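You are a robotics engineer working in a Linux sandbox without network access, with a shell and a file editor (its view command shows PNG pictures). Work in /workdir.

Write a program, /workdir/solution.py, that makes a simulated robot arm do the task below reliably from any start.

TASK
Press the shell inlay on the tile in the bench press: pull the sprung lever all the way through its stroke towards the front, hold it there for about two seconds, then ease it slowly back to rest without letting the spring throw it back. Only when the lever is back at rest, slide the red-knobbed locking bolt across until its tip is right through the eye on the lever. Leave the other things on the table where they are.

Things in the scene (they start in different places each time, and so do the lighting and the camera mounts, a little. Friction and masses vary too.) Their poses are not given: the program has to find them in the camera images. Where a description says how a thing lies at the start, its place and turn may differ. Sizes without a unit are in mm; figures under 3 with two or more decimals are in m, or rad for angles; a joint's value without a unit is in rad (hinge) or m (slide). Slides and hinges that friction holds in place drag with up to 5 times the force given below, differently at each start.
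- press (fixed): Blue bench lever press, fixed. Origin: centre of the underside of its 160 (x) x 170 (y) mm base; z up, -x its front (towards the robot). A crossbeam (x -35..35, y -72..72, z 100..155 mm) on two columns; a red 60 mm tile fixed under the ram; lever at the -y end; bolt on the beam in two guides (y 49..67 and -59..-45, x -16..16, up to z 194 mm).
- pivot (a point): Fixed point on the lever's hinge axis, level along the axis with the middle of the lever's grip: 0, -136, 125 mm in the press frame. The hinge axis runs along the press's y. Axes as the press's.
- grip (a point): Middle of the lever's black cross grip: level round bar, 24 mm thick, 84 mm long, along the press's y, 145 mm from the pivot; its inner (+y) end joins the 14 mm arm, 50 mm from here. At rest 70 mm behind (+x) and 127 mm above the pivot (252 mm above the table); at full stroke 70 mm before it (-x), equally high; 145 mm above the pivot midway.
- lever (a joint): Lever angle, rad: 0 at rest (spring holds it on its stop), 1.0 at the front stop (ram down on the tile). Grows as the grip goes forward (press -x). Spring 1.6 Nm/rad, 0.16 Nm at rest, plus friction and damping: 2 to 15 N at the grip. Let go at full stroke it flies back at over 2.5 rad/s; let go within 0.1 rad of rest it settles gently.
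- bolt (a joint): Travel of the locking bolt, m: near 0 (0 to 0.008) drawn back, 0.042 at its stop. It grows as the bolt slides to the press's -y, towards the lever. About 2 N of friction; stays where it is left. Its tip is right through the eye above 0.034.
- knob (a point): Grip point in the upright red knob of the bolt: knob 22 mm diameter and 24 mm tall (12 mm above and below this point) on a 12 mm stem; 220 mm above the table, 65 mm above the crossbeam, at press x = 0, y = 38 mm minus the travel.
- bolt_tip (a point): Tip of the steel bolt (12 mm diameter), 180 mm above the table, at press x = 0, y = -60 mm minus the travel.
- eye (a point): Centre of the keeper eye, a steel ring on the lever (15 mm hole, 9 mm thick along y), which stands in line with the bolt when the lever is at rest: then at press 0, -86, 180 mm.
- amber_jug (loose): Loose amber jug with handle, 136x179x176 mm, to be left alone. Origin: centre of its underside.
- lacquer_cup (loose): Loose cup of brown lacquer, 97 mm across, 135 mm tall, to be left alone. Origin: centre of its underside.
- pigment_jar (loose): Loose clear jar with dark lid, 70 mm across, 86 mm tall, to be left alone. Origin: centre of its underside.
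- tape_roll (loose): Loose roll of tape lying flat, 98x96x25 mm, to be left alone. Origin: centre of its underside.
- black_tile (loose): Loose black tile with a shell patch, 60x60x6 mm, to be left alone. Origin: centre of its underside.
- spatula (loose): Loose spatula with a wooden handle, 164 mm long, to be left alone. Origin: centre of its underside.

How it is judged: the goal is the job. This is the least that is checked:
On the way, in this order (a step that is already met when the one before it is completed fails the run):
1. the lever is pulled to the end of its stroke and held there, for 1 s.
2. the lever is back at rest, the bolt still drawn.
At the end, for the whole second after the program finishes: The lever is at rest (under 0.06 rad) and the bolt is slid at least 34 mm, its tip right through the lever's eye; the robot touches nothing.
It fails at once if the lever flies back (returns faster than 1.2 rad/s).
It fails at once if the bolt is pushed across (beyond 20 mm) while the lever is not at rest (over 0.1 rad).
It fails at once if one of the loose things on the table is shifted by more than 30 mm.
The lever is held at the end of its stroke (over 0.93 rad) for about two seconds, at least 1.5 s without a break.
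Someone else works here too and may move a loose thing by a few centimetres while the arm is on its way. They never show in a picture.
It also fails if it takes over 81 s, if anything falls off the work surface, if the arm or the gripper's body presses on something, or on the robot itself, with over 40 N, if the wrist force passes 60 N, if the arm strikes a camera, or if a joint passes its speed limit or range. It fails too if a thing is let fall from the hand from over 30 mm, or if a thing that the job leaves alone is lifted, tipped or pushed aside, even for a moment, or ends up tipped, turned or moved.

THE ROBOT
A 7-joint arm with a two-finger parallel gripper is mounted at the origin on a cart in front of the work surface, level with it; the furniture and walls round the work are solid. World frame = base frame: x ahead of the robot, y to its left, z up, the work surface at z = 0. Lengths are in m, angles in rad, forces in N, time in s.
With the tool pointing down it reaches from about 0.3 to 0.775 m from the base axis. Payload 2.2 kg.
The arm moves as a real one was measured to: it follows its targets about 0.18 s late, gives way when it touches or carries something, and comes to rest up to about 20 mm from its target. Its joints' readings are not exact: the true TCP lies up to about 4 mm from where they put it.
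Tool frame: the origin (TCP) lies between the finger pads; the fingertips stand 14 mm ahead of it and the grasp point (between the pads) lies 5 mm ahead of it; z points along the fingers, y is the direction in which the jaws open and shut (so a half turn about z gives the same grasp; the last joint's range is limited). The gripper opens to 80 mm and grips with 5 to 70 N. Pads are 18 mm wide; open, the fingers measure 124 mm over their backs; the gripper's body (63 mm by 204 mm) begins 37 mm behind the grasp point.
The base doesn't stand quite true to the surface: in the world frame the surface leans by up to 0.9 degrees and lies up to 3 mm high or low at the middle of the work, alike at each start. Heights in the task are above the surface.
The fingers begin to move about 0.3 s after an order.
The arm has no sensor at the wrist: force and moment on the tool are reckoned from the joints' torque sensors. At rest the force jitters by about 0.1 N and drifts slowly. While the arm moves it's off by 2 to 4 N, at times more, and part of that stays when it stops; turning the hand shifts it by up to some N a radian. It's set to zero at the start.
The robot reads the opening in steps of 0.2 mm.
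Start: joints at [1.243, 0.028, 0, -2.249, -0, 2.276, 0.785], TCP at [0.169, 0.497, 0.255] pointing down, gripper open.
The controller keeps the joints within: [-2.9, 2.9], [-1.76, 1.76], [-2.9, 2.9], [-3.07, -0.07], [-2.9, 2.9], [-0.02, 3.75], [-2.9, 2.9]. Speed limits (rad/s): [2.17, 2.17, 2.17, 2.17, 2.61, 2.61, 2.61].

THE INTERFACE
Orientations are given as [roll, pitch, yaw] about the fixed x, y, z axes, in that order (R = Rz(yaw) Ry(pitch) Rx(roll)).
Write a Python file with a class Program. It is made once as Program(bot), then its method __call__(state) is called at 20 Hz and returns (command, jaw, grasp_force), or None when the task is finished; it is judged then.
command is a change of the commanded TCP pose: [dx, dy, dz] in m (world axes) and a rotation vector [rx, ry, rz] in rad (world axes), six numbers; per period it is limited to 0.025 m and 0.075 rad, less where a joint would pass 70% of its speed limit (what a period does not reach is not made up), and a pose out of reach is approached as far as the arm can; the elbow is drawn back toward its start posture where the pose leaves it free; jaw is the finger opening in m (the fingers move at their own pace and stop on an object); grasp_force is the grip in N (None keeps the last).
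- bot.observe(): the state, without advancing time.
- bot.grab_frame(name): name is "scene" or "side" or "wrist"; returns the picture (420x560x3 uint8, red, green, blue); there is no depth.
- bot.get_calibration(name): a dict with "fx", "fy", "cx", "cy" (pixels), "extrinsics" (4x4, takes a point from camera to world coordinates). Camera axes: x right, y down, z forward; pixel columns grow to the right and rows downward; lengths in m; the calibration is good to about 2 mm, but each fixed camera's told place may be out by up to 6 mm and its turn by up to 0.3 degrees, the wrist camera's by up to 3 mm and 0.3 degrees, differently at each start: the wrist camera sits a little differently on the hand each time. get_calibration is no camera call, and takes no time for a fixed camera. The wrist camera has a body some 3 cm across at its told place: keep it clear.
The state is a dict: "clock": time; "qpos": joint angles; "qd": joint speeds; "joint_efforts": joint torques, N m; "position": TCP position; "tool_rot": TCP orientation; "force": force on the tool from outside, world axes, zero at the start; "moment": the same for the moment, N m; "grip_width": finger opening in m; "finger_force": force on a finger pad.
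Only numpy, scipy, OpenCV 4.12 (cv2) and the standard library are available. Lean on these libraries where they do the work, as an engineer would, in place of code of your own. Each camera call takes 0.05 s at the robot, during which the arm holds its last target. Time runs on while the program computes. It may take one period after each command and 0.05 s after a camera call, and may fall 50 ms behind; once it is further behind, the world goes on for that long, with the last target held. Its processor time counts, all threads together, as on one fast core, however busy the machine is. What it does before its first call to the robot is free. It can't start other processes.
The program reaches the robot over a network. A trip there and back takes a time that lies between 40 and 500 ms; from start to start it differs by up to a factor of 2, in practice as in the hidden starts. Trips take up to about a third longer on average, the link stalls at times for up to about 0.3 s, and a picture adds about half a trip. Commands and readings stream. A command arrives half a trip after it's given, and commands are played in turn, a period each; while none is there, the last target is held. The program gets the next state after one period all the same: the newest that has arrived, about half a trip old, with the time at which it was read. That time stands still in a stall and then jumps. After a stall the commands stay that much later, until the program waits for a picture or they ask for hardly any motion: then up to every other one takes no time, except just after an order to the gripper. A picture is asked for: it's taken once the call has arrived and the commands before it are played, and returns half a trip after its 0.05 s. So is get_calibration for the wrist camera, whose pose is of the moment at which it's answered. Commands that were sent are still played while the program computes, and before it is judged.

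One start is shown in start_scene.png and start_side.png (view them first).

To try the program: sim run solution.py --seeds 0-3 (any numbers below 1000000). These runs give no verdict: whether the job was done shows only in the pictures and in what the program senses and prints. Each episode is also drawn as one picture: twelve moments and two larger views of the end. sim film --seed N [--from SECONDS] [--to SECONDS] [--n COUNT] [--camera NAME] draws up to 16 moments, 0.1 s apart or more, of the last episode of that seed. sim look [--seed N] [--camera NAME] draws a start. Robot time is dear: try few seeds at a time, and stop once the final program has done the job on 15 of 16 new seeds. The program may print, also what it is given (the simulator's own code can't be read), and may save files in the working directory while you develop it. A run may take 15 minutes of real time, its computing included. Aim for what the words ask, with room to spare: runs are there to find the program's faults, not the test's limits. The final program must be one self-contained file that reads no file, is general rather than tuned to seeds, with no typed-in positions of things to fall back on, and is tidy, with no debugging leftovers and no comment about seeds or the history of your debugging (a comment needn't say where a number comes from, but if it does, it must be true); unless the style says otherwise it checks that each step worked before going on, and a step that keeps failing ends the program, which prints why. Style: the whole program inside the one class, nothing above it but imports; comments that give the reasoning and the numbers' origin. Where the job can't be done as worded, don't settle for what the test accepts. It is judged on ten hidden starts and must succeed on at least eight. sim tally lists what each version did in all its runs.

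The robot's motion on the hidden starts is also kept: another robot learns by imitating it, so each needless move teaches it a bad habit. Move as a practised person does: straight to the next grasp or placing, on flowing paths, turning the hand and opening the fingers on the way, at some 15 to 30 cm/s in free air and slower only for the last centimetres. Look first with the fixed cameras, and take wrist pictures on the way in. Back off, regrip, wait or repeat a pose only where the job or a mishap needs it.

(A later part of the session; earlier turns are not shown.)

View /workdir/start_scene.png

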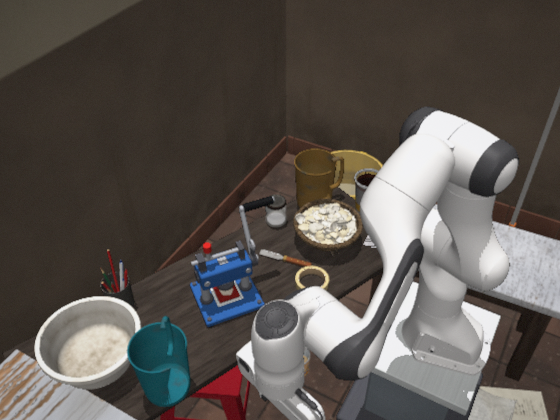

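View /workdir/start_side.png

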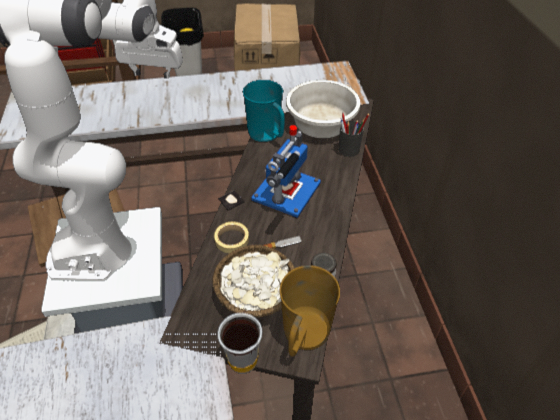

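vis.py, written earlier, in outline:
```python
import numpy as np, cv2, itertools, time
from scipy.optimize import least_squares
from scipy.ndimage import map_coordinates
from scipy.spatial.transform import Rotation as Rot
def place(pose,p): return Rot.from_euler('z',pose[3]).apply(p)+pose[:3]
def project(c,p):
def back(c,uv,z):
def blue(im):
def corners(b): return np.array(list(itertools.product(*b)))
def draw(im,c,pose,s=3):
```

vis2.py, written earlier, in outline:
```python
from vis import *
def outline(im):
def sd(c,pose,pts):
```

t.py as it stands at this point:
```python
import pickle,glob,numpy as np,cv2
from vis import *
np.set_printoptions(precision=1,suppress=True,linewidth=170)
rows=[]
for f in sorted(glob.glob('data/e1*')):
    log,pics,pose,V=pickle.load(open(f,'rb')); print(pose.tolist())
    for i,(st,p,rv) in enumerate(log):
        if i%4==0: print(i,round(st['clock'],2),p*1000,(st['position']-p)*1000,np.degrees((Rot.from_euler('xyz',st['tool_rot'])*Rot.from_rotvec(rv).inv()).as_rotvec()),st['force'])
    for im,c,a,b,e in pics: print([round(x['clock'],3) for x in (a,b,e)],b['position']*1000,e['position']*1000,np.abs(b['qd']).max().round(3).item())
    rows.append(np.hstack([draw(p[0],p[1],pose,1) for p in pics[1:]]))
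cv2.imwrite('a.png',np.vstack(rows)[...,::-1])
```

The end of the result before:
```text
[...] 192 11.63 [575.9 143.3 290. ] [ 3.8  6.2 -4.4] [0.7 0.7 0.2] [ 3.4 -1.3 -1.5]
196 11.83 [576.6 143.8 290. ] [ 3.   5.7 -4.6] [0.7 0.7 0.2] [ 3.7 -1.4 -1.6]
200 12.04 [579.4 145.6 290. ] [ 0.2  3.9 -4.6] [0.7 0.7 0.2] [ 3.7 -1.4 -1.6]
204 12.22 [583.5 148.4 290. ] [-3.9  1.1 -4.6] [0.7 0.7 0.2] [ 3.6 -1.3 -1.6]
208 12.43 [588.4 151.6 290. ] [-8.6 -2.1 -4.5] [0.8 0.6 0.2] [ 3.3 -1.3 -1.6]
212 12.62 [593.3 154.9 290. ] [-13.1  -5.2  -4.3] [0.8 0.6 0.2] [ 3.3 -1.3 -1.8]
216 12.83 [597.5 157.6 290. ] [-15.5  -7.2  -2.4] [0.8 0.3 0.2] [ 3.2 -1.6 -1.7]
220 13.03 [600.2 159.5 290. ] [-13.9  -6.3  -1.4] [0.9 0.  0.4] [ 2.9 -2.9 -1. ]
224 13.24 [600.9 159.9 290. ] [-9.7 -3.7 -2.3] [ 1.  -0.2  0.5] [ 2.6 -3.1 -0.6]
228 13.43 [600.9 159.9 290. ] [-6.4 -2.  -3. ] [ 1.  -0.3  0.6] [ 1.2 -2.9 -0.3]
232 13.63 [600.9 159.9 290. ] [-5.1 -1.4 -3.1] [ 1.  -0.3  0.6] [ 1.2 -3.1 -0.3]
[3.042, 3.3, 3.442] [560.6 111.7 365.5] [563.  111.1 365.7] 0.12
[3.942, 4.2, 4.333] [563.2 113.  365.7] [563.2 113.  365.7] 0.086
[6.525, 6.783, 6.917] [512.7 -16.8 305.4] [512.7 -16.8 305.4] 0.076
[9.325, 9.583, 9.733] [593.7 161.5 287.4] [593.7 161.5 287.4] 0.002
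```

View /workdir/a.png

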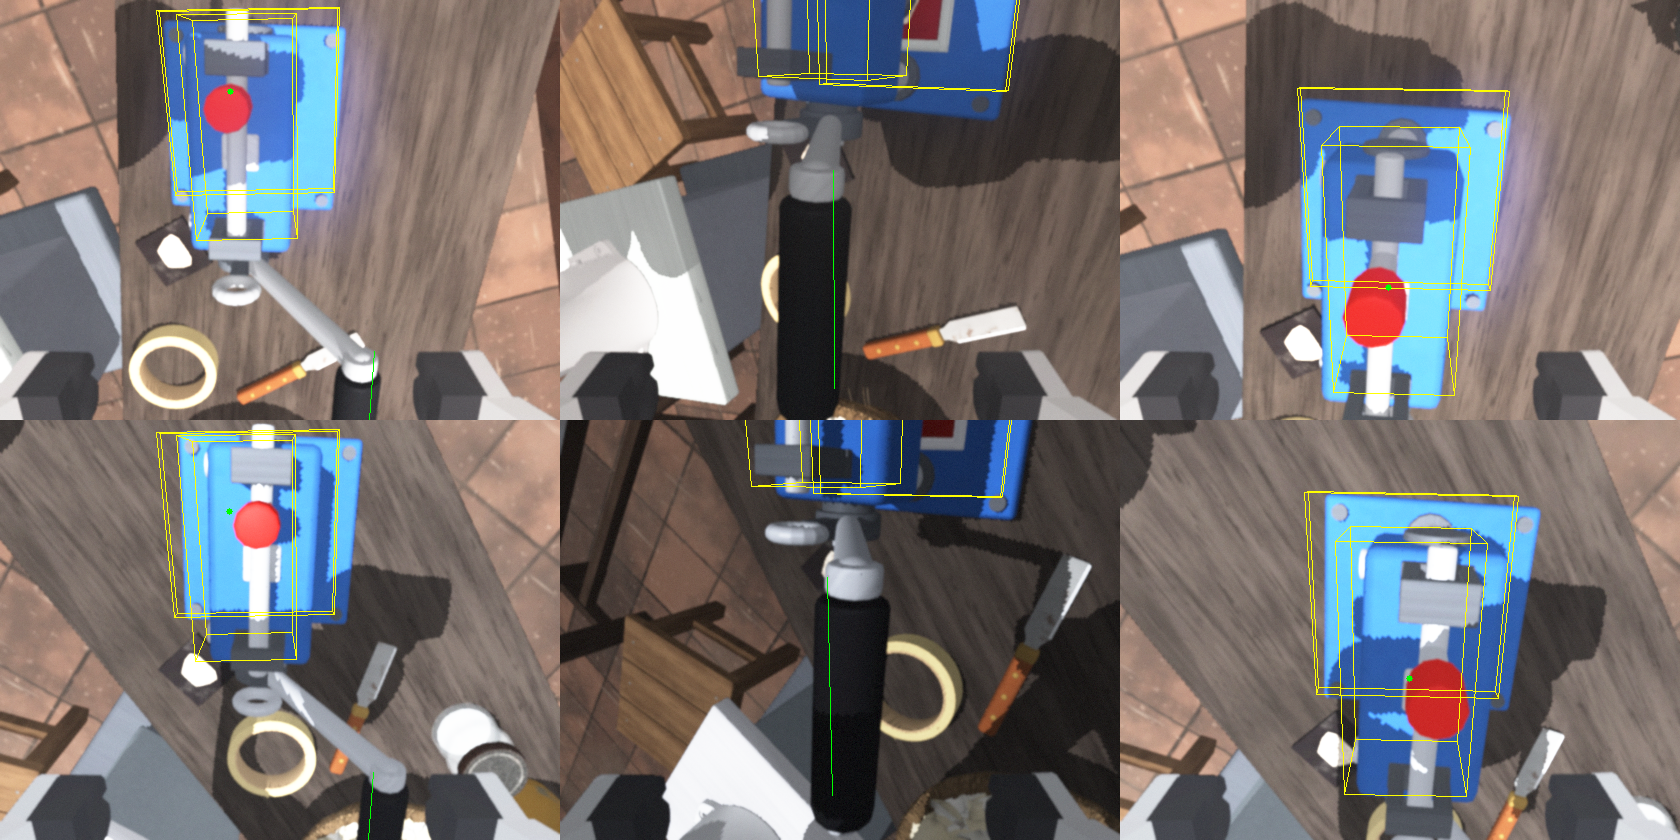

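```bash
cd /workdir; cat > t.py <<'E'
import pickle,glob,numpy as np,cv2
import vis,vis2
from vis2 import *
np.set_printoptions(precision=4,suppress=True,linewidth=170)
vis2.blue=lambda im: cv2.inRange(cv2.cvtColor(im,cv2.COLOR_RGB2HSV),(97,110,35),(120,255,255))
rows=[]
for f in sorted(glob.glob('data/e1*')):
    log,pics,pose,V=pickle.load(open(f,'rb')); print(pose); r=[]
    for im,c in V+[p[:2] for p in pics[:2]]:
        h=cv2.cvtColor(im,cv2.COLOR_RGB2HSV); print(np.bincount(h[...,0][(h[...,1]>110)&(h[...,2]>35)],minlength=180)[84:124])
    for k in (0,1,3):
        im,c=pics[k][:2]
        pts,m=outline(im); pts=pts[(pts>1).all(1)&(pts<[558,418]).all(1)]; p=pose.copy()
        for s in (10,3,1):
            p=least_squares(lambda x:rob(sd(c,x,pts),s),p,x_scale=[.01,.01,.01,.1],ftol=1e-4).x
        hs=cv2.cvtColor(im,cv2.COLOR_RGB2HSV); red=((hs[...,0]<6)|(hs[...,0]>172))&(hs[...,1]>150)&(hs[...,2]>70)
        n,l,s,ce=cv2.connectedComponentsWithStats(red.astype(np.uint8)); j=1+np.argmax(s[1:,4])
        kn=back(c,ce[j],p[2]+.223)
        print(k,p,Rot.from_euler('z',-p[3]).apply(kn-p[:3]),kn,s[j])
        if k: 
            im=im.copy(); im[pts[:,1].astype(int),pts[:,0].astype(int)]=(255,0,255)
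            r.append(draw(im,c,p,2)[:,200:900])
    rows.append(np.hstack(r))
cv2.imwrite('a.png',np.vstack(rows)[...,::-1])
E
python3 t.py
```

View /workdir/a.png

```text
[ 0.5255  0.247   0.     -0.3236]
[   0    0    0    0    0    2   18  537 2508 1008   35    1    0    0    0    0    0    0    0    0    0    0    7  612 1893  171   21    5    1    2    1    0    0
    0    0    0    0    0    0    0]
[   0    0    0    0    0    0    2  133 1205  484   19    3    4    4    2    0    1    1    3    2    3    3   58 1176  338   88   25    7    1    0    0    0    0
    0    0    1    0    0    0    0]
[   0    0    0    0    0    0    0    0    0    0    0    0    0   19 2955 5458 1576 1509  681  481  499  501  425  411  461 4162 5795  976  163   77   17   12   17
    9    5    3    0    1    0    0]
[   0    0    0    0    0    0    0    0    0    0    0    0    0   56 3520 5143 1502 1393  630  458  473  421  419  375  397 3925 6087  819  186   81   21    7   11
    8    4    4    1    0    0    0]
0 [ 0.5297  0.2301  0.0072 -0.3721] [-0.0042  0.04    0.223 ] [0.5403 0.2689 0.2302] [ 219   84   45   48 1677]
1 [ 0.5225  0.2347  0.006  -0.3717] [-0.0037  0.0395  0.223 ] [0.5334 0.2728 0.229 ] [ 204   85   47   48 1699]
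3 [ 0.5201  0.2366  0.0061 -0.3723] [-0.0042  0.0424  0.223 ] [0.5316 0.2777 0.2291] [ 223  268   63   79 3836]
[ 0.5718  0.1406  0.     -0.9844]
[   0    0    0    0    0    0    0    0   19  367 2173 1253   87    2    1    0    0    0    0    0    0    0    0    1  167 1806  419   54    3    2    0    2    1
    0    0    0    0    0    0    0]
[   0    0    0    0    0    0    0    0  127 1045  892  115    9    0    0    0    0    0    0    0    0    0   15  683 1037  174   59   11    3    0    0    0    0
    0    1    0    0    0    0    0]
[   0    0    0    0    0    0    0    0    0    0    0    0    0   21  707 1881 2273 6878 3356  993  867  860  854  696  655 4585 1789  300  117   37    6    5    3
    0    4    2    4    2    2    1]
[   0    0    0    0    0    0    0    0    0    0    0    0    0   40  714 1946 3003 6404 1870  934  813  857  794  568  592 5451 2115  278  134   21    7    1    4
    6    1    2    2    0    1    1]
0 [ 0.5847  0.1178  0.0079 -1.0451] [-0.0035  0.032   0.223 ] [0.6106 0.137  0.2309] [ 252   72   45   47 1308]
1 [ 0.577   0.125   0.0055 -1.0351] [-0.003   0.0313  0.223 ] [0.6024 0.1436 0.2285] [ 234   81   46   47 1271]
3 [ 0.5745  0.1289  0.0102 -1.033 ] [-0.0039  0.0371  0.223 ] [0.6043 0.1513 0.2332] [ 286  240   63   79 3975]
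```

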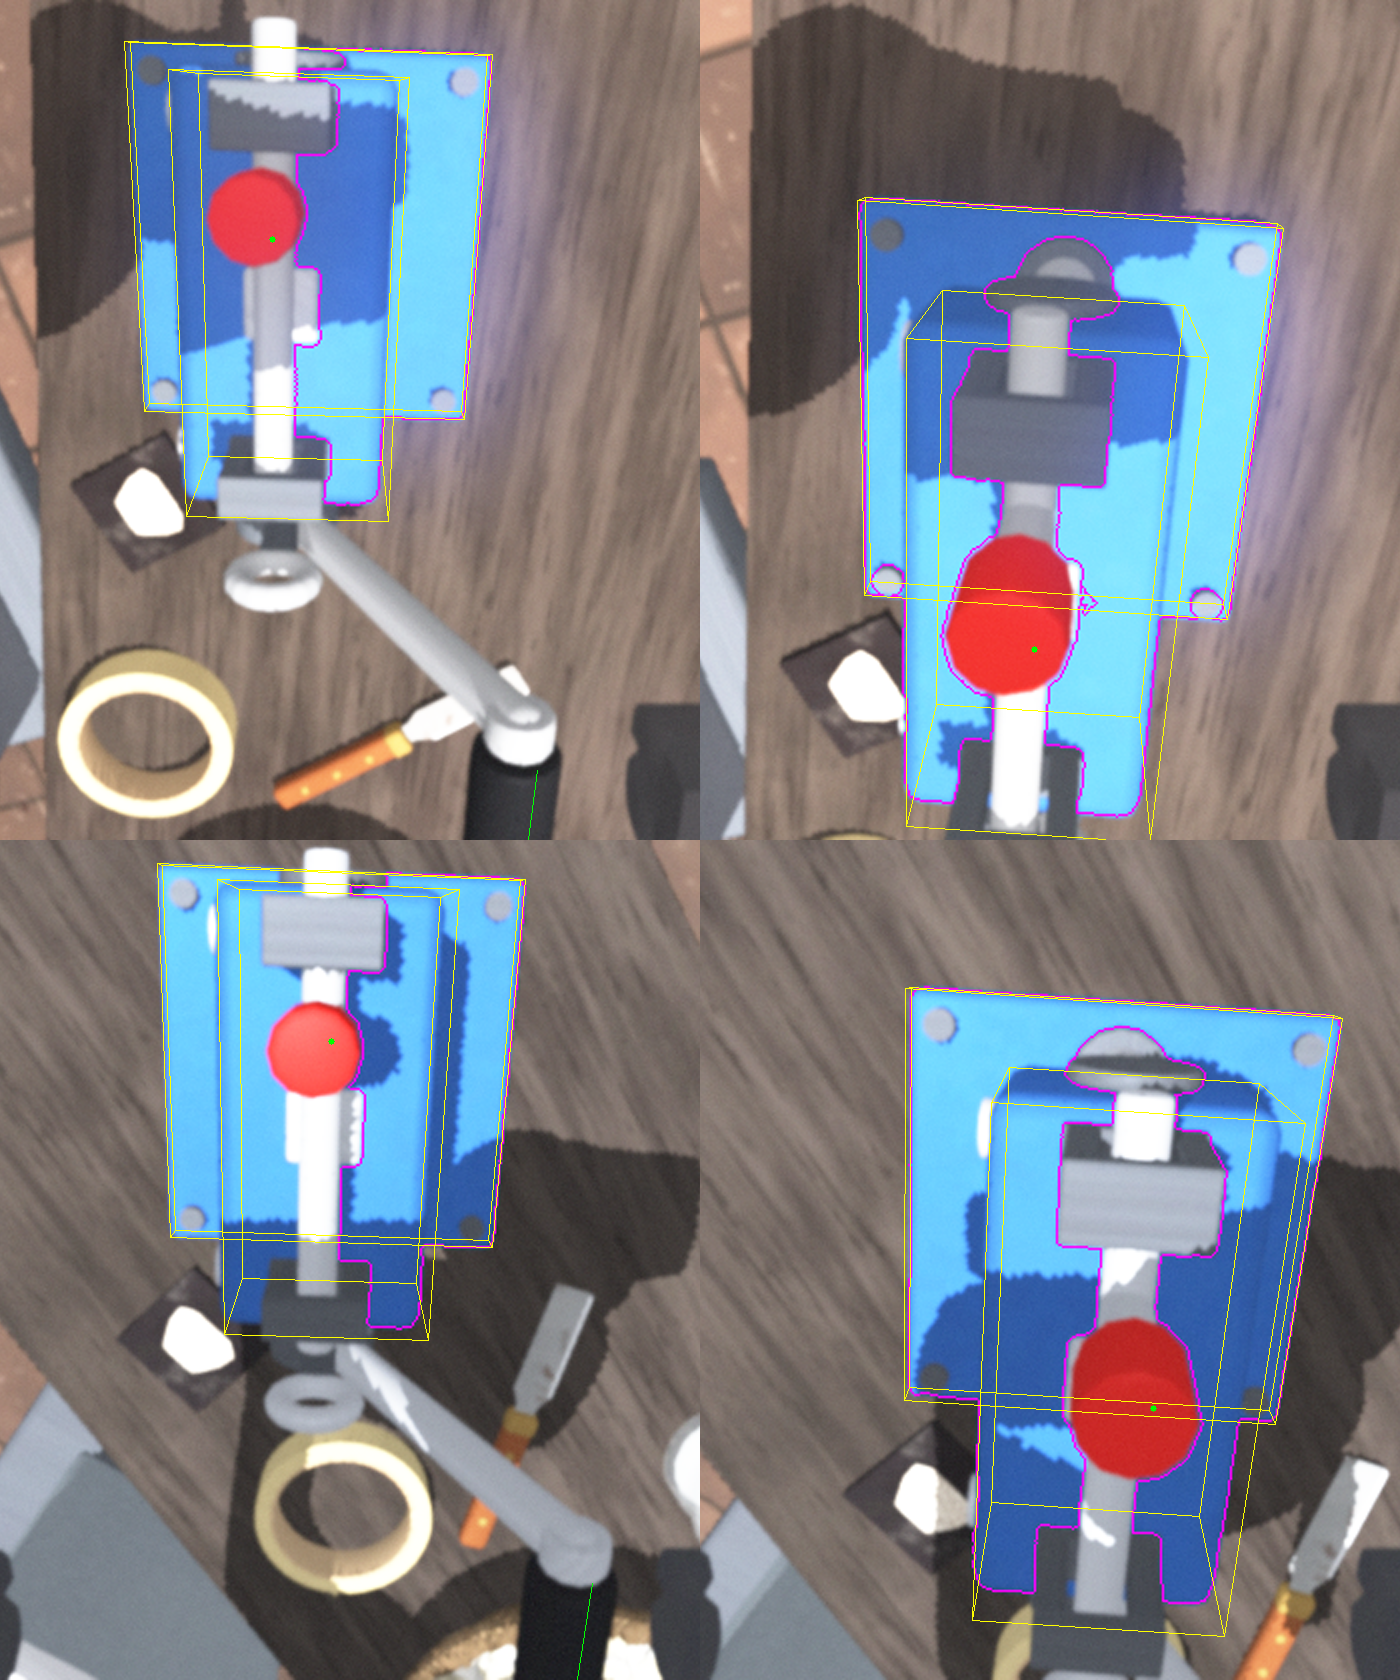

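```bash
cd /workdir; cat > t.py <<'E'
import pickle,glob,numpy as np,cv2
import vis,vis2
from vis2 import *
np.set_printoptions(precision=4,suppress=True,linewidth=170)
def knob(im,c,p):
    hs=cv2.cvtColor(im,cv2.COLOR_RGB2HSV); red=((hs[...,0]<6)|(hs[...,0]>172))&(hs[...,1]>150)&(hs[...,2]>70)
    n,l,s,ce=cv2.connectedComponentsWithStats(red.astype(np.uint8)); e=project(c,place(p,[0,.034,.22]))
    d=np.linalg.norm(ce-e,axis=1)+1e3*(s[:,4]<30); j=1+np.argmin(d[1:]); return ce[j]
def edges(im,c,p):
    # subpixel B-R half-level edge
    f=im.astype(np.float32); b=f[...,2]-f[...,0]
    m=cv2.inRange(cv2.cvtColor(im,cv2.COLOR_RGB2HSV),(97,110,35),(120,255,255))>0
    m&=b>0.5*(cv2.dilate(b,np.ones((5,5)))+cv2.erode(b,np.ones((5,5))).clip(None,0))
    cs,_=cv2.findContours(m.astype(np.uint8),cv2.RETR_EXTERNAL,cv2.CHAIN_APPROX_NONE)
    P=np.vstack([c[:,0] for c in cs if len(c)>20]).astype(float)
    return P[sd(c,p,P)<25]
Z=[]
for f in sorted(glob.glob('data/cap*')):
    d=pickle.load(open(f,'rb')); V=[d['scene'],d['side']]; pose,_=coarse(V)
    K=[knob(im,c,pose) for im,c in V]
    k=least_squares(lambda x:np.concatenate([project(c,x)-u for (im,c),u in zip(V,K)]),place(pose,[0,.034,.22]))
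    E=[edges(im,c,pose) for im,c in V]
    def res(x,s):
        vis2.CO[0]=corners(((-.08,.08),(-.085,.085),(0,x[4])))
        return np.concatenate([rob(sd(c,x[:4],e+x[5:7]*sg)+.5,s) for (im,c),e,sg in zip(V,E,(1,0))]+[x[6:7]*0+x[5:7]*.3,[x[2]*0]])
    x=np.r_[pose,.012,0,0]
    for s in (4,1,.7): x=least_squares(res,x,args=(s,),x_scale=[.01,.01,.01,.1,.01,1,1]).x
    print(k.x,k.fun.round(1),x); Z.append([k.x[2]-.22,x[2],x[4]])
print(np.mean(Z,0),np.std(Z,0))
for f in sorted(glob.glob('data/e1*')):
    log,pics,pose,V=pickle.load(open(f,'rb'))
    W=[pics[1][:2],pics[3][:2]];K=[knob(im,c,pose) for im,c in W]
    k=least_squares(lambda x:np.concatenate([project(c,x)-u for (im,c),u in zip(W,K)]),place(pose,[0,.034,.22]));print(k.x,k.fun)
    for im,c in W:
        e=edges(im,c,pose);p=pose.copy()
        vis2.CO[0]=corners(((-.08,.08),(-.085,.085),(0,.012)))
        vis2.CO[1]=corners(((-.033,.033),(-.070,.070),(.102,.153)))
        for s in (10,3,1,.7): p=least_squares(lambda x:rob(sd(c,x,e)+.5,s),p,x_scale=[.01,.01,.01,.1],ftol=1e-4).x
        print('  ',p,Rot.from_euler('z',-p[3]).apply(k.x-p[:3]))
E
python3 t.py
```

```text
[0.5344 0.2799 0.2179] [ 0.2  0.1  0.3 -0.2] [ 0.5239  0.2516 -0.0039 -0.3367  0.0093 -0.0958  2.8806]
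[0.5934 0.1542 0.2225] [-0.6 -0.4 -0.7  0.5] [ 0.5711  0.1469  0.0022 -0.9887  0.0105 -2.7192  2.5998]
[0.6215 0.2375 0.2208] [-0.9 -0.6 -1.   0.8] [ 0.605   0.2186  0.0031 -0.7355  0.0129 -3.0123  0.487 ]
[0.631  0.0781 0.2224] [ 0.6  0.4  0.6 -0.4] [ 0.6158  0.0514 -0.0031 -0.4982  0.0093 -1.0197  4.599 ]
[0.6379 0.299  0.2286] [ 0.8  0.5  0.9 -0.7] [ 0.61    0.2863  0.0059 -0.8693  0.008  -1.4074  1.6161]
[0.5932 0.1198 0.2235] [ 0.4  0.3  0.4 -0.3] [ 0.5726  0.1178 -0.0136 -0.8423  0.012  -4.7573  3.4414]
[0.6536 0.2114 0.2265] [ 0.2  0.1  0.2 -0.2] [ 0.6327  0.1982  0.0092 -0.8665  0.0099 -0.9997  2.2078]
[0.512  0.2885 0.2272] [-0.7 -0.4 -0.9  0.6] [ 0.5032  0.263  -0.0019 -0.4292  0.0143 -2.4802  5.4773]
[0.5099 0.2192 0.2225] [ 1.3  0.8  1.4 -1. ] [ 0.4915  0.1969  0.0067 -0.5489  0.0039  1.3572  3.3432]
[0.5757 0.2179 0.2258] [ 0.4  0.2  0.4 -0.3] [ 0.563   0.1875  0.0109 -0.3736  0.0037  1.8651  1.5248]
[0.0038 0.0016 0.0094] [0.0031 0.007  0.0033]
[0.5303 0.2725 0.2204] [-4.0094  0.5168  3.0421 -0.2704]
   [ 0.5215  0.235   0.0159 -0.3715] [-0.0054  0.0381  0.2045]
   [ 0.5192  0.2384  0.0148 -0.3697] [-0.002   0.0358  0.2056]
[0.5992 0.1448 0.218 ] [-5.0039  1.6919  3.7751 -1.1199]
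   [ 0.5772  0.1253  0.0078 -1.039 ] [-0.0057  0.0288  0.2102]
   [ 0.5743  0.1309  0.0176 -1.033 ] [0.0008 0.0285 0.2004]
```

```bash
cd /workdir; cat > t2.py <<'E'
exec(open('t.py').read().split('Z=[]')[0])
rows=[]
for f in sorted(glob.glob('data/e1*')):
    log,pics,pose,V=pickle.load(open(f,'rb')); r=[]
    for k in (1,3):
        im,c=pics[k][:2]
        e=edges(im,c,pose);p=pose.copy()
        vis2.CO[0]=corners(((-.08,.08),(-.085,.085),(0,.012)))
        vis2.CO[1]=corners(((-.035,.035),(-.072,.072),(.1,.155)))
        for s in (10,3,1,.7): p=least_squares(lambda x:rob(sd(c,x,e)+.5,s),p,x_scale=[.01,.01,.01,.1],ftol=1e-4).x
        print('all ',p)
        sv=vis2.CO[0]; vis2.CO[0]=vis2.CO[1]; db=sd(c,p,e); vis2.CO[0]=vis2.CO[1]=sv; da=sd(c,p,e)
        e=e[(db>2)&(abs(da)<5)]
        for s in (3,1,.7): p=least_squares(lambda x:rob(sd(c,x,e)+.5,s),p,x_scale=[.01,.01,.01,.1],ftol=1e-4).x
        print('base',p,np.std(sd(c,p,e)), Rot.from_euler('z',-p[3]).apply(back(c,knob(im,c,p),p[2]+.22)-p[:3]))
        im=im.copy(); im[e[:,1].astype(int),e[:,0].astype(int)]=(255,0,255)
        r.append(draw(im,c,p,2)[:,200:900])
    rows.append(np.hstack(r))
    im,c=pics[2][:2]; g=im.max(2)
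    for v in (220,260,340): 
        u=np.nonzero(g[v,200:360]<38)[0]; print('bar',v,u.min()+200,u.max()+200,g[v,u.min()+197:u.min()+203],g[v,u.max()+197:u.max()+204])
    for z in (0,.005,.01):
        p[2]=z;uv=project(c,place(p,np.array([[.07-.012*.877,y,.252+.012*.48] for y in (-.1,-.17)]+[[.07+.012*.877,y,.252-.012*.48] for y in (-.1,-.17)])));print(z,uv[:2,1],uv[2:,0]-uv[:2,0])
cv2.imwrite('a.png',np.vstack(rows)[...,::-1])
E
python3 t2.py
```

View /workdir/a.png

```text
all  [ 0.523   0.2348  0.0066 -0.3749]
base [ 0.5232  0.2348  0.0061 -0.3737] 0.5520767243659278 [-0.0047  0.0388  0.22  ]
all  [ 0.5205  0.2368  0.0068 -0.3723]
base [ 0.5206  0.2368  0.0067 -0.3722] 0.7133372493465742 [-0.0047  0.0405  0.22  ]
bar 220 220 289 [99 84 56 30 27 30] [25 29 29 30 45 68 82]
bar 260 221 286 [222 112  38  28  25  26] [24 22 23 31 41 70 94]
bar 340 218 281 [96 84 52 28 22 25] [23 25 20 28 50 77 89]
0 [226.124  392.0432] [71.5722 61.525 ]
0.005 [230.9851 400.2166] [73.6164 63.0295]
0.01 [236.1288 408.7952] [75.7808 64.6094]
all  [ 0.5772  0.1251  0.0073 -1.0362]
base [ 0.5773  0.1251  0.0072 -1.0356] 0.4322998505708239 [-0.0031  0.0309  0.22  ]
all  [ 0.5752  0.1281  0.0076 -1.0346]
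base [ 0.5752  0.1281  0.0074 -1.034 ] 0.5185151054576415 [-0.0044  0.0338  0.22  ]
bar 220 254 326 [68 60 52 35 25 28] [ 22  13  16  22  64  99 121]
bar 260 254 323 [102  89  59  35  26  28] [13 11 12 25 43 59 67]
bar 340 252 317 [74 66 46 28 19 11] [18 16 16 32 53 62 67]
0 [200.2618 376.5443] [75.9105 64.2591]
0.005 [205.0223 384.9999] [78.2117 65.9004]
0.01 [210.0769 393.893 ] [80.6568 67.6278]
```

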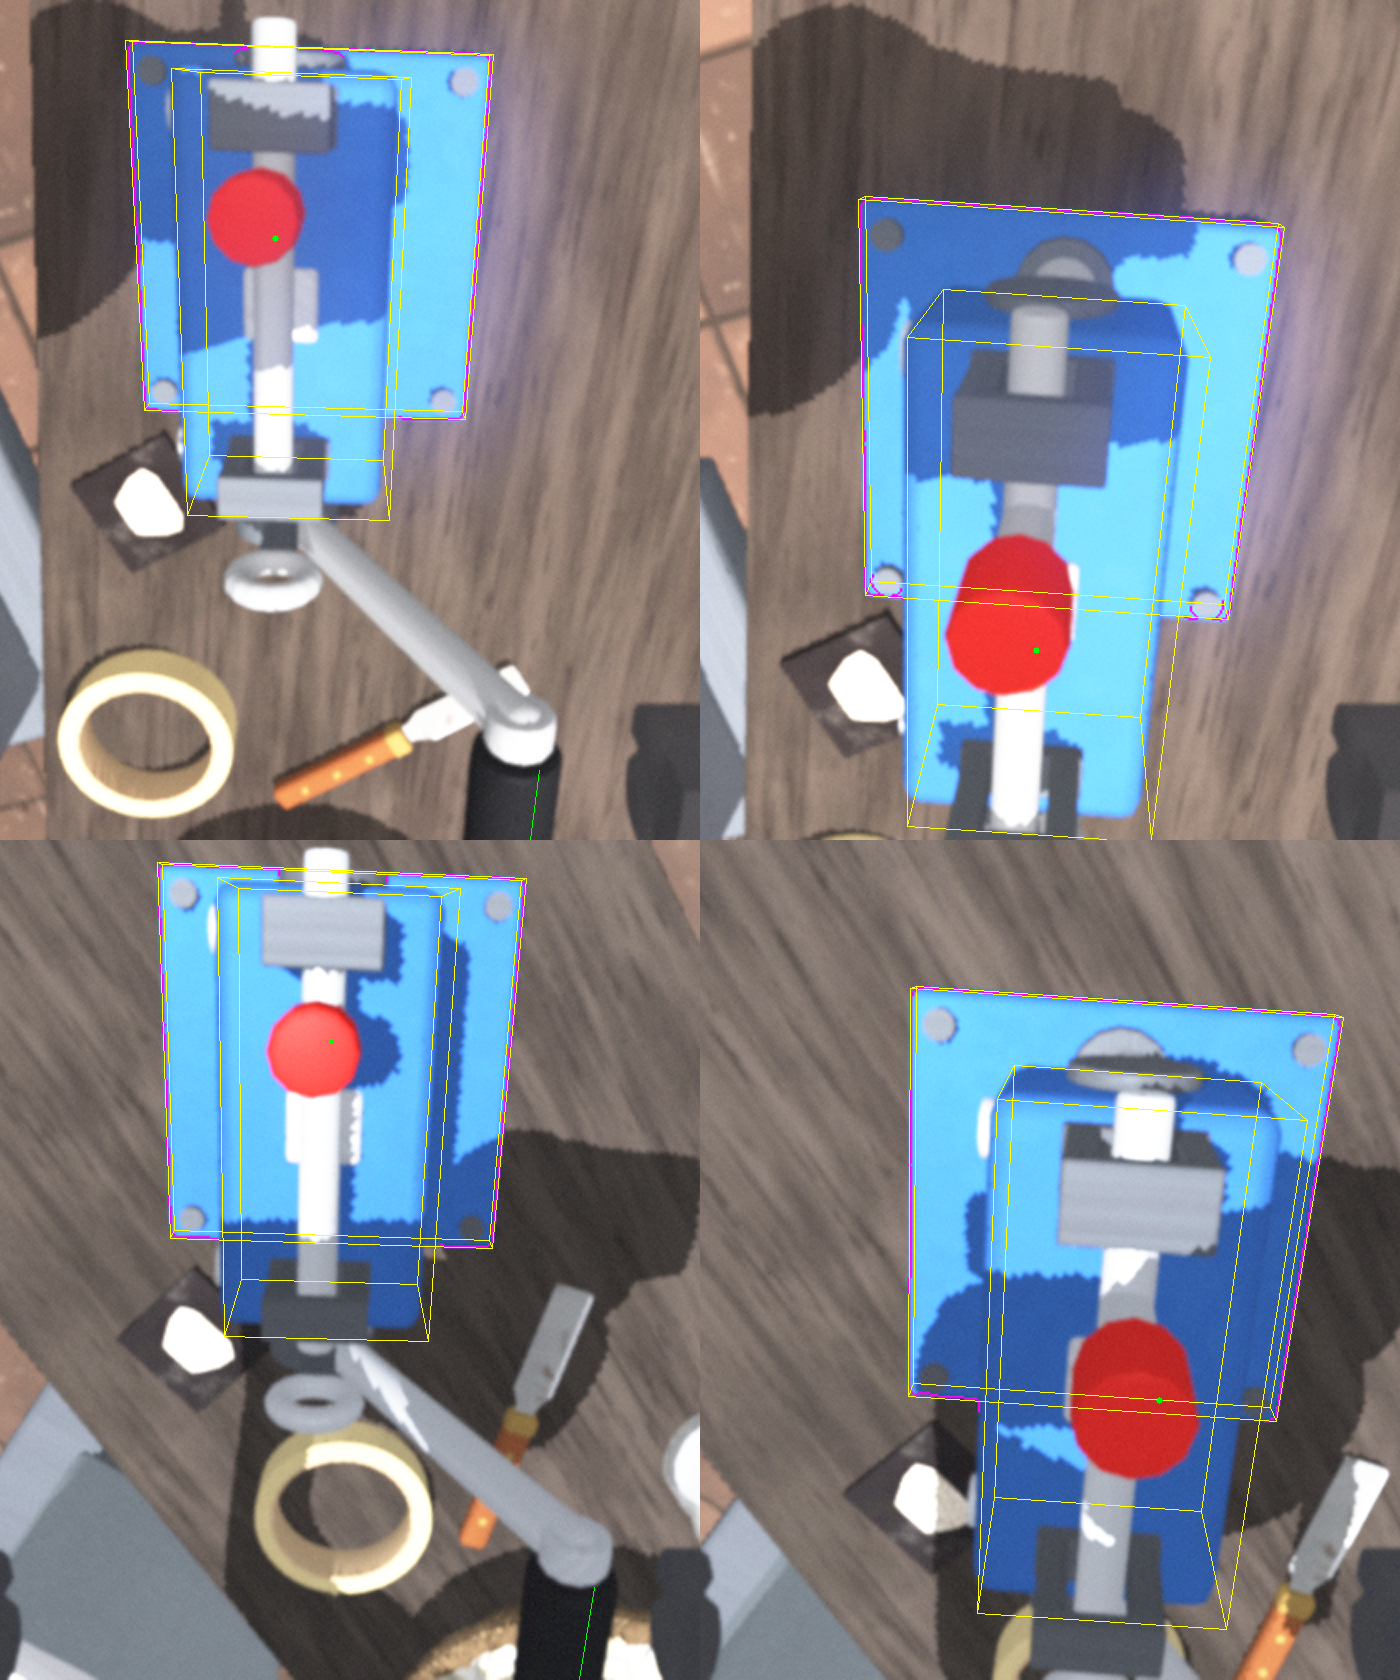

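```bash
cd /workdir; cat > solution.py <<'E'
import itertools
from collections import deque

import cv2
import numpy as np
from scipy.interpolate import BPoly
from scipy.optimize import least_squares
from scipy.spatial.transform import Rotation


class Program:
    """Works the lever of the bench press, then locks it with the bolt.

    The press is found by fitting its known shape to its blue outline, first in the fixed
    cameras, then in one wrist picture on the way in. The job is a generator that yields one
    command a period. A press pose is [x, y, z, yaw]; units are m, rad, N and s.
    """

    PERIOD = 0.05

    # The press in its own frame, from the task's description. The base's thickness is not
    # given there: 16 mm is an estimate from the pictures.
    BASE = np.array(list(itertools.product((-0.080, 0.080), (-0.085, 0.085), (0.0, 0.016))))
    BEAM = np.array(list(itertools.product((-0.035, 0.035), (-0.072, 0.072), (0.100, 0.155))))
    PIVOT = np.array([0.0, -0.136, 0.125])
    LEVER_LENGTH = 0.145
    REST_LEAN = np.arctan2(0.070, 0.127)  # of the resting lever, back from the upright
    STROKE = 1.0
    GRIP_DIAMETER = 0.024
    KNOB = np.array([0.0, 0.038, 0.220])  # at zero travel
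    KNOB_DIAMETER = 0.022
    BOLT_STOP = 0.042
    BOLT_THROUGH = 0.034

    # From here the wrist camera, which rides on the hand's +y side, looks down on the whole
    # base and the knob. The place lies on the way from the start to the lever.
    VIEW = np.array([0.015, 0.005, 0.365])
    # The grasp point lies 5 mm ahead of the TCP; 1 mm deeper keeps round things off the tips.
    GRASP_AHEAD = 0.004
    JAW_OPEN = 0.056  # 16 mm of room on either side of the grip or the knob
    SQUEEZE = 50.0
    ATTEMPTS = 3

    def __init__(self, bot):
        self.bot = bot
        self.job = self.do_job()
        self.state = None
        self.fresh = True
        self.jaw = self.JAW_OPEN
        self.trim = np.zeros(3)
        self.trail = deque(maxlen=12)

    def __call__(self, state):
        self.fresh = self.state is None or state["clock"] > self.state["clock"]
        self.state = state
        try:
            return next(self.job, None)
        except RuntimeError as reason:
            print("Stopped:", reason)
            return None

    # ------------------------------------------------------------------ the job

    def do_job(self):
        self.target, self.target_rot = self.tool_pose(self.state)
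        self.sent = self.target
        self.read_camera_mount()
        self.find_press()
        yield from self.look_closely()
        yield from self.take_lever()
        yield from self.work_lever()
        yield from self.lock_bolt()
        print("Done: inlay pressed, lever at rest, bolt through the eye.")

    def look_closely(self):
        """Go over the press and correct its pose; the fixed cameras may be 2 cm out."""
        for _ in range(self.ATTEMPTS):
            goal = self.to_world(self.VIEW)
            rise = [0, 0, (goal[2] - self.target[2]) / 3]
            yield from self.move([(self.target + goal) / 2 + rise, goal], self.hand(0), 0.21)
            yield from self.come_to_rest()
            seen = self.wrist_view()
            if seen is not None:
                self.press, self.knob = seen
                # The table's lean shifts the top of the press against its base, and the top is
                # where the work is: centre the model under the knob.
                self.press[:3] += self.axis(0) * self.to_press(self.knob)[0]
                return
        raise RuntimeError("the wrist camera does not find the press and its knob")

    def take_lever(self):
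        for _ in range(self.ATTEMPTS):
            # A hand pointing at the pivot turns with the lever, so the grip never rolls in the
            # pads. Far from the base it leans less far back, to keep the elbow off full stretch.
            reach = np.linalg.norm(self.to_world(self.PIVOT)[:2])
            self.hand_offset = np.clip(2.0 * (reach - 0.52), 0.0, 0.3)
            goal, rot = self.lever_pose(0.0)
            above = goal - rot.apply([0, 0, 0.075])
            yield from self.move([above, goal], rot, 0.16, trim=True)
            if (yield from self.grasp(self.GRIP_DIAMETER, rot.apply([0, 0, 1]))):
                return
            yield from self.release()
            yield from self.move([above], rot, 0.1)
            yield from self.look_closely()
        raise RuntimeError("the fingers do not close on the lever's grip")

    def work_lever(self):
        start = self.lever_angle()
        yield from self.swing(0.0, self.STROKE + 0.08, 2.0)
        angle = self.STROKE + 0.08
        while angle < 1.3 and self.lever_pull() < 22:
            angle += 0.1 * self.PERIOD
            yield self.command(*self.lever_pose(angle))
        yield from self.wait(1.5)
        yield from self.swing(angle, -0.02, 3.5)
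        yield from self.wait(0.4)
        yield from self.release()

    def lock_bolt(self):
        rot = self.hand(0)
        goal = self.knob + [0, 0, self.GRASP_AHEAD]
        clear = self.target - self.target_rot.apply([0, 0, 0.06])
        yield from self.move([clear, goal + [0, 0, 0.09], goal], rot, 0.15, trim=True)
        ok = yield from self.grasp(self.KNOB_DIAMETER, self.axis(1))
        yield from self.move([self.target - 0.045 * self.axis(1)], rot, 0.04)
        for _ in range(40):
            if self.state["force"] @ self.axis(1) > 18:
                break
            yield self.command(self.target - 0.015 * self.PERIOD * self.axis(1), rot)
        yield from self.wait(0.4)
        yield from self.release()
        yield from self.move([self.target + [0, 0, 0.06]], rot, 0.1)
        yield from self.come_to_rest()
        seen = self.wrist_view()
        print(seen[0], self.to_press(seen[1]))

    # ------------------------------------------------------------------ geometry

    @staticmethod
    def tool_pose(state):
        return np.array(state["position"]), Rotation.from_euler("xyz", state["tool_rot"])

    @staticmethod
    def place(pose, points):
        return Rotation.from_rotvec([0, 0, pose[3]]).apply(points) + pose[:3]

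    def to_world(self, point):
        return self.place(self.press, point)

    def to_press(self, point):
        return Rotation.from_rotvec([0, 0, -self.press[3]]).apply(point - self.press[:3])

    def axis(self, index):
        return self.to_world(np.eye(3)[index]) - self.press[:3]

    def hand(self, lean):
        """Fingers down, jaws along the press's x, the wrist leaning back by `lean`."""
        down = Rotation.from_euler("xyz", [np.pi, 0, np.pi / 2])
        return Rotation.from_euler("yz", [lean, self.press[3]]) * down

    def lever_pose(self, angle):
        """The TCP pose that holds the grip at this lever angle."""
        lean = self.REST_LEAN - angle
        grip = self.PIVOT + self.LEVER_LENGTH * np.array([np.sin(lean), 0, np.cos(lean)])
        rot = self.hand(lean - self.hand_offset)
        return self.to_world(grip) - rot.apply([0, 0, self.GRASP_AHEAD]), rot

    def lever_angle(self):
        """The lever's angle as told by the hand that holds it."""
        position, rot = self.tool_pose(self.state)
        x, _, z = self.to_press(position + rot.apply([0, 0, self.GRASP_AHEAD])) - self.PIVOT
        return self.REST_LEAN - np.arctan2(x, z)

    def lever_pull(self):
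        """The force with which the lever resists being pulled forward."""
        lean = self.REST_LEAN - self.lever_angle()
        return self.state["force"] @ (np.cos(lean) * self.axis(0) - np.sin(lean) * self.axis(2))

    # ------------------------------------------------------------------ motion

    def command(self, position, rot, trim=False):
        """One period's command towards a TCP pose.

        Joint friction leaves the arm some 5 mm off its target. With `trim` that error is
        integrated away. It is taken against the nearest of the recent targets, so that the
        lag of the arm and the link does not count as error.
        """
        self.trail.append(position)
        past = np.array(self.trail)[:-4]
        if trim and self.fresh and len(past) > 1:
            path = np.linspace(past[:-1], past[1:], 8).reshape(-1, 3)
            errors = path - self.state["position"]
            error = errors[np.argmin(np.linalg.norm(errors, axis=1))]
            self.trim = np.clip(self.trim + 2.0 * self.PERIOD * error, -0.02, 0.02)
        step = np.r_[position + self.trim - self.sent, (rot * self.target_rot.inv()).as_rotvec()]
        self.target, self.target_rot, self.sent = position, rot, position + self.trim
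        return step, self.jaw, self.SQUEEZE

    def ease(self, duration):
        """Progress from 0 to 1 for each period, starting and ending at rest."""
        t = np.linspace(0, 1, int(np.ceil(duration / self.PERIOD)) + 1)[1:]
        return t * t * (3 - 2 * t)

    def move(self, points, rot, speed, trim=False):
        """Follow the Bezier curve through the control `points` at a mean `speed`, turning."""
        curve = BPoly(np.array([self.target, *points])[:, None, :], [0, 1])
        u = np.linspace(0, 1, 50)
        length = np.r_[0, np.cumsum(np.linalg.norm(np.diff(curve(u), axis=0), axis=1))]
        first = self.target_rot
        turn = (rot * first.inv()).as_rotvec()
        for s in self.ease(max(length[-1] / speed, np.linalg.norm(turn) / 0.6, 0.3)):
            position = curve(np.interp(s * length[-1], length, u))
            yield self.command(position, Rotation.from_rotvec(s * turn) * first, trim and s > 0.9)

    def swing(self, first, last, duration):
        for s in self.ease(duration):
            yield self.command(*self.lever_pose(first + s * (last - first)))

    def wait(self, duration, until=lambda: False, trim=False):
        """Keep the target until the condition holds (True) or the time is up (False)."""
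        for _ in range(round(duration / self.PERIOD)):
            if until():
                return True
            yield self.command(self.target, self.target_rot, trim)
        return until()

    def come_to_rest(self):
        """A wrist picture is paired with a later reading, so the arm must be all but still."""
        yield from self.wait(0.15)
        yield from self.wait(1.0, lambda: np.abs(self.state["qd"]).max() < 0.15)

    def grasp(self, diameter, critical):
        """Close once the hand is in place along the `critical` direction; True if it holds."""
        def in_place():
            error = self.state["position"] - self.target
            return abs(error @ critical) < 0.003 and np.linalg.norm(error) < 0.010

        yield from self.wait(2.0, in_place, trim=True)
        self.jaw = 0.0
        yield from self.wait(0.3, trim=True)
        yield from self.wait(2.0, lambda: self.state["finger_force"] > 0.6 * self.SQUEEZE)
        return self.holds(diameter)

    def holds(self, diameter):
        return abs(self.state["grip_width"] - diameter) < 0.003

    def release(self):
        self.jaw = self.JAW_OPEN
        if not (yield from self.wait(3.0, lambda: self.state["grip_width"] > 0.034)):
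            raise RuntimeError("the fingers do not open")

    # ------------------------------------------------------------------ vision

    def read_camera_mount(self):
        """Where the wrist camera sits on the hand, read once while the arm stands still."""
        self.wrist = self.bot.get_calibration("wrist")
        self.mount = np.linalg.inv(self.tool_matrix()) @ self.wrist["extrinsics"]

    def tool_matrix(self):
        position, rot = self.tool_pose(self.bot.observe())
        matrix = np.eye(4)
        matrix[:3, :3], matrix[:3, 3] = rot.as_matrix(), position
        return matrix

    @staticmethod
    def project(camera, points):
        frame = np.asarray(camera["extrinsics"])
        local = (points - frame[:3, 3]) @ frame[:3, :3]
        focal, centre = [camera["fx"], camera["fy"]], [camera["cx"], camera["cy"]]
        return local[..., :2] / local[..., 2:] * focal + centre

    @staticmethod
    def at_height(camera, pixel, z):
        frame = np.asarray(camera["extrinsics"])
        ray = frame[:3, :3] @ [(pixel[0] - camera["cx"]) / camera["fx"],
                               (pixel[1] - camera["cy"]) / camera["fy"], 1]
        return frame[:3, 3] + ray * (z - frame[2, 3]) / ray[2]

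    @staticmethod
    def blue_outline(image):
        """Pixels on the rim of the largest group of press-blue patches."""
        hsv = cv2.cvtColor(image, cv2.COLOR_RGB2HSV)
        # The paint's hue is about 108 and teal's about 93, but where the blue channel clips
        # in strong light the paint turns cyan too.
        mask = cv2.inRange(hsv, (100, 110, 35), (120, 255, 255))
        mask |= cv2.inRange(hsv, (88, 80, 235), (120, 255, 255))
        # Put blurred edges at half contrast, so that the size does not depend on the light.
        blueness = cv2.subtract(image[..., 2], image[..., 0])
        mask[blueness < cv2.dilate(blueness, np.ones((5, 5), np.uint8)) // 2] = 0
        rims, _ = cv2.findContours(mask, cv2.RETR_EXTERNAL, cv2.CHAIN_APPROX_NONE)
        rims = [rim for rim in rims if cv2.contourArea(rim) > 25]
        if not rims:
            return np.empty((0, 2))
        # The bolt and the columns cut the blue into patches; join those that lie close.
        solid = cv2.drawContours(np.zeros_like(mask), rims, -1, 255, cv2.FILLED)
        _, groups = cv2.connectedComponents(cv2.dilate(solid, np.ones((31, 31), np.uint8)))
        largest = np.bincount(groups[solid > 0]).argmax()
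        pixels = np.vstack(rims)[:, 0]
        inside = (pixels > 0).all(1) & (pixels < np.array(mask.shape[::-1]) - 1).all(1)
        return pixels[inside & (groups[pixels[:, 1], pixels[:, 0]] == largest)].astype(float)

    def outline_distance(self, camera, pose, pixels):
        """How far, in pixels, each lies outside the silhouette of the base and the beam."""
        distances = []
        for box in (self.BASE, self.BEAM):
            corners = self.project(camera, self.place(pose, box))
            hull = corners[cv2.convexHull(corners.astype(np.float32), returnPoints=False)[:, 0]]
            edges = np.roll(hull, -1, axis=0) - hull
            normals = edges[:, ::-1] * [1, -1] / np.linalg.norm(edges, axis=1, keepdims=True)
            distances.append((pixels @ normals.T - (hull * normals).sum(1)).max(1))
        return np.minimum(*distances) + 0.5  # a rim pixel's centre is half a pixel inside

    def fit(self, views, pose, scales, free):
        """Fit the `free` members of the pose to (camera, outline) views, coarse to fine."""
        pose = np.array(pose)

        def residuals(values, scale):
            pose[free] = values
            d = np.concatenate([self.outline_distance(c, pose, pixels) for c, pixels in views])
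            # Whatever hides part of the press makes rims inside the silhouette, so their cost
            # levels off. Blue outside it is a true misfit and keeps pulling.
            return d / np.sqrt(1 + np.where(d > 0, d / (2 * scale), (d / scale) ** 2))

        for scale in scales:
            result = least_squares(residuals, pose[free], args=(scale,), ftol=1e-3, max_nfev=15,
                                   x_scale=np.array([0.01, 0.01, 0.01, 0.1])[free])
            pose[free] = result.x
        return result.cost, pose

    def fits_well(self, camera, pose, pixels, tolerance):
        """A good part of the rim lies on the silhouette and hardly any of it outside."""
        d = self.outline_distance(camera, pose, pixels)
        return np.mean(np.abs(d) < tolerance) > 0.25 and np.mean(d > 2 * tolerance) < 0.1

    def find_knob(self, image, camera, pose):
        """World position of the knob-sized red patch on the bolt's track, or None."""
        hsv = cv2.cvtColor(image, cv2.COLOR_RGB2HSV)
        mask = cv2.inRange(hsv, (0, 120, 60), (5, 255, 255))
        mask |= cv2.inRange(hsv, (172, 120, 60), (180, 255, 255))
        track = self.place(pose, self.KNOB - [0, self.BOLT_STOP / 2, 0])
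        distance = np.linalg.norm(track - np.asarray(camera["extrinsics"])[:3, 3])
        disc = np.pi * (camera["fx"] * self.KNOB_DIAMETER / 2 / distance) ** 2
        found = []
        for rim in cv2.findContours(mask, cv2.RETR_EXTERNAL, cv2.CHAIN_APPROX_SIMPLE)[0]:
            m = cv2.moments(cv2.convexHull(rim))
            if 0.5 * disc < m["m00"] < 2.5 * disc:
                centre = np.array([m["m10"], m["m01"]]) / m["m00"]
                found.append(self.at_height(camera, centre, track[2]))
        found = [point for point in found if np.linalg.norm(point - track) < 0.045]
        return min(found, key=lambda point: np.linalg.norm(point - track), default=None)

    def find_press(self):
        """First pose of the press, from the two fixed cameras."""
        for _ in range(self.ATTEMPTS):
            shots = [(self.bot.grab_frame(name), self.bot.get_calibration(name))
                     for name in ("scene", "side")]
            views = [(camera, self.blue_outline(image)[::2]) for image, camera in shots]
            views = [view for view in views if len(view[1]) > 40]
            if not views:
                continue
            # The blue's middle is about half-way up to the beam.
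            x, y, _ = np.mean([self.at_height(c, rim.mean(0), 0.06) for c, rim in views], axis=0)
            fits = [self.fit(views, [x, y, 0, yaw], [4], [0, 1, 3])
                    for yaw in np.linspace(-np.pi / 2, np.pi / 2, 6, endpoint=False)]
            _, pose = self.fit(views, min(fits, key=lambda fit: fit[0])[1], [2], [0, 1, 3])
            # The outline is the same after a half turn; the drawn knob is on the +y side.
            knobs = [self.find_knob(image, camera, pose + [0, 0, 0, turn])
                     for image, camera in shots for turn in (0, np.pi)]
            knobs = [knob for knob in knobs if knob is not None]
            if knobs and any(self.fits_well(c, pose, rim, 3.0) for c, rim in views):
                self.press = pose
                if self.to_press(np.median(knobs, axis=0))[1] < 0:
                    self.press[3] += np.pi
                return
        raise RuntimeError("the fixed cameras do not find the press")

    def wrist_view(self):
        """(press pose, knob position) from a wrist picture, or None if either is not seen."""
        image = self.bot.grab_frame("wrist")
        camera = dict(self.wrist, extrinsics=self.tool_matrix() @ self.mount)
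        rim = self.blue_outline(image)[::2]
        if len(rim) < 100:
            return None
        _, pose = self.fit([(camera, rim)], self.press, [10, 3], [0, 1, 3])
        _, pose = self.fit([(camera, rim)], pose, [2, 1], [0, 1, 2, 3])
        knob = self.find_knob(image, camera, pose)
        # The table lies within 3 mm of z = 0 at its middle and leans by under a degree.
        if knob is None or abs(pose[2]) > 0.015 or not self.fits_well(camera, pose, rim, 2.0):
            return None
        return pose, knob
E
cat > off.py <<'E'
import pickle,glob,time,numpy as np
from solution import Program
from scipy.spatial.transform import Rotation as Rot
np.set_printoptions(precision=4,suppress=True,linewidth=170)
class B:
    def __init__(s,d): s.d=d
    def grab_frame(s,n): return s.d[n][0]
    def get_calibration(s,n): return s.d[n][1]
for f in sorted(glob.glob('data/cap*')):
    d=pickle.load(open(f,'rb')); P=Program(B(d)); t=time.time(); P.find_press(); t=time.time()-t
    o=[]
    for n in ('scene','side'):
        im,c=d[n]; dd=P.outline_distance(c,P.press,P.blue_outline(im)); k=P.find_knob(im,c,P.press)
        o+=[np.mean(abs(dd)<3).round(2).item(),np.mean(dd>6).round(2).item(),None if k is None else P.to_press(k)[:2]]
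    print(P.press,round(t,3),o)
for f in sorted(glob.glob('data/e1*')):
    log,pics,pose,V=pickle.load(open(f,'rb'))
    for k in (1,3):
        im,c=pics[k][:2];P=Program(B({'wrist':(im,c)}));P.wrist=c;P.mount=c['extrinsics'];P.tool_matrix=lambda:np.eye(4);P.press=pose
        t=time.time();r=P.wrist_view();t=time.time()-t;dd=P.outline_distance(c,r[0],P.blue_outline(im));print(r,t,np.mean(abs(dd)<2),np.mean(dd>4))
E
python3 off.py
```

```text
[ 0.526   0.2471  0.     -0.3412] 0.072 [0.4, 0.0, array([-0.0048,  0.0352]), 0.51, 0.0, array([-0.0026,  0.0294])]
[ 0.5684  0.1373  0.     -0.9474] 0.076 [0.53, 0.0, array([0.0021, 0.0289]), 0.33, 0.0, array([-0.   ,  0.035])]
[ 0.6     0.2127  0.     -0.7205] 0.068 [0.46, 0.0, array([-0.0028,  0.0307]), 0.49, 0.0, array([0.0001, 0.0381])]
[ 0.6165  0.0485  0.     -0.4594] 0.082 [0.36, 0.0, array([0.0038, 0.0321]), 0.47, 0.0, array([-0.0012,  0.0322])]
[ 0.6045  0.2858  0.     -0.8405] 0.09 [0.35, 0.0, array([0.0218, 0.0362]), 0.41, 0.0, array([0.0053, 0.0398])]
[ 0.5651  0.105   0.     -0.8431] 0.083 [0.41, 0.0, array([0.0122, 0.0308]), 0.44, 0.0, array([0.0054, 0.0316])]
[ 0.6271  0.2006  0.     -0.871 ] 0.083 [0.44, 0.0, array([0.0153, 0.0283]), 0.48, 0.0, array([0.0043, 0.0319])]
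[ 0.5023  0.2552  0.     -0.3708] 0.066 [0.24, 0.0, array([-0.0002,  0.0322]), 0.45, 0.0, array([-0.002 ,  0.0401])]
[ 0.4896  0.1963  0.     -0.5688] 0.073 [0.26, 0.0, array([0.0108, 0.0318]), 0.49, 0.0, array([0.0018, 0.0275])]
[ 0.5636  0.1861  0.     -0.3641] 0.071 [0.28, 0.0, array([0.0053, 0.0324]), 0.45, 0.0, array([-0.0015,  0.0371])]
(array([ 0.523 ,  0.2348,  0.0024, -0.3758]), array([0.5325, 0.2722, 0.2224])) 0.01979994773864746 0.47162576687116564 0.0
(array([ 0.5197,  0.2371,  0.0063, -0.3695]), array([0.5309, 0.2761, 0.2263])) 0.0261533260345459 0.351931330472103 0.0
(array([ 0.5772,  0.1252,  0.0031, -1.0372]), array([0.6023, 0.1446, 0.2231])) 0.018506765365600586 0.46474358974358976 0.0
(array([ 0.5744,  0.1293,  0.0081, -1.0335]), array([0.6022, 0.1495, 0.2281])) 0.026729345321655273 0.30587522713506965 0.0
```

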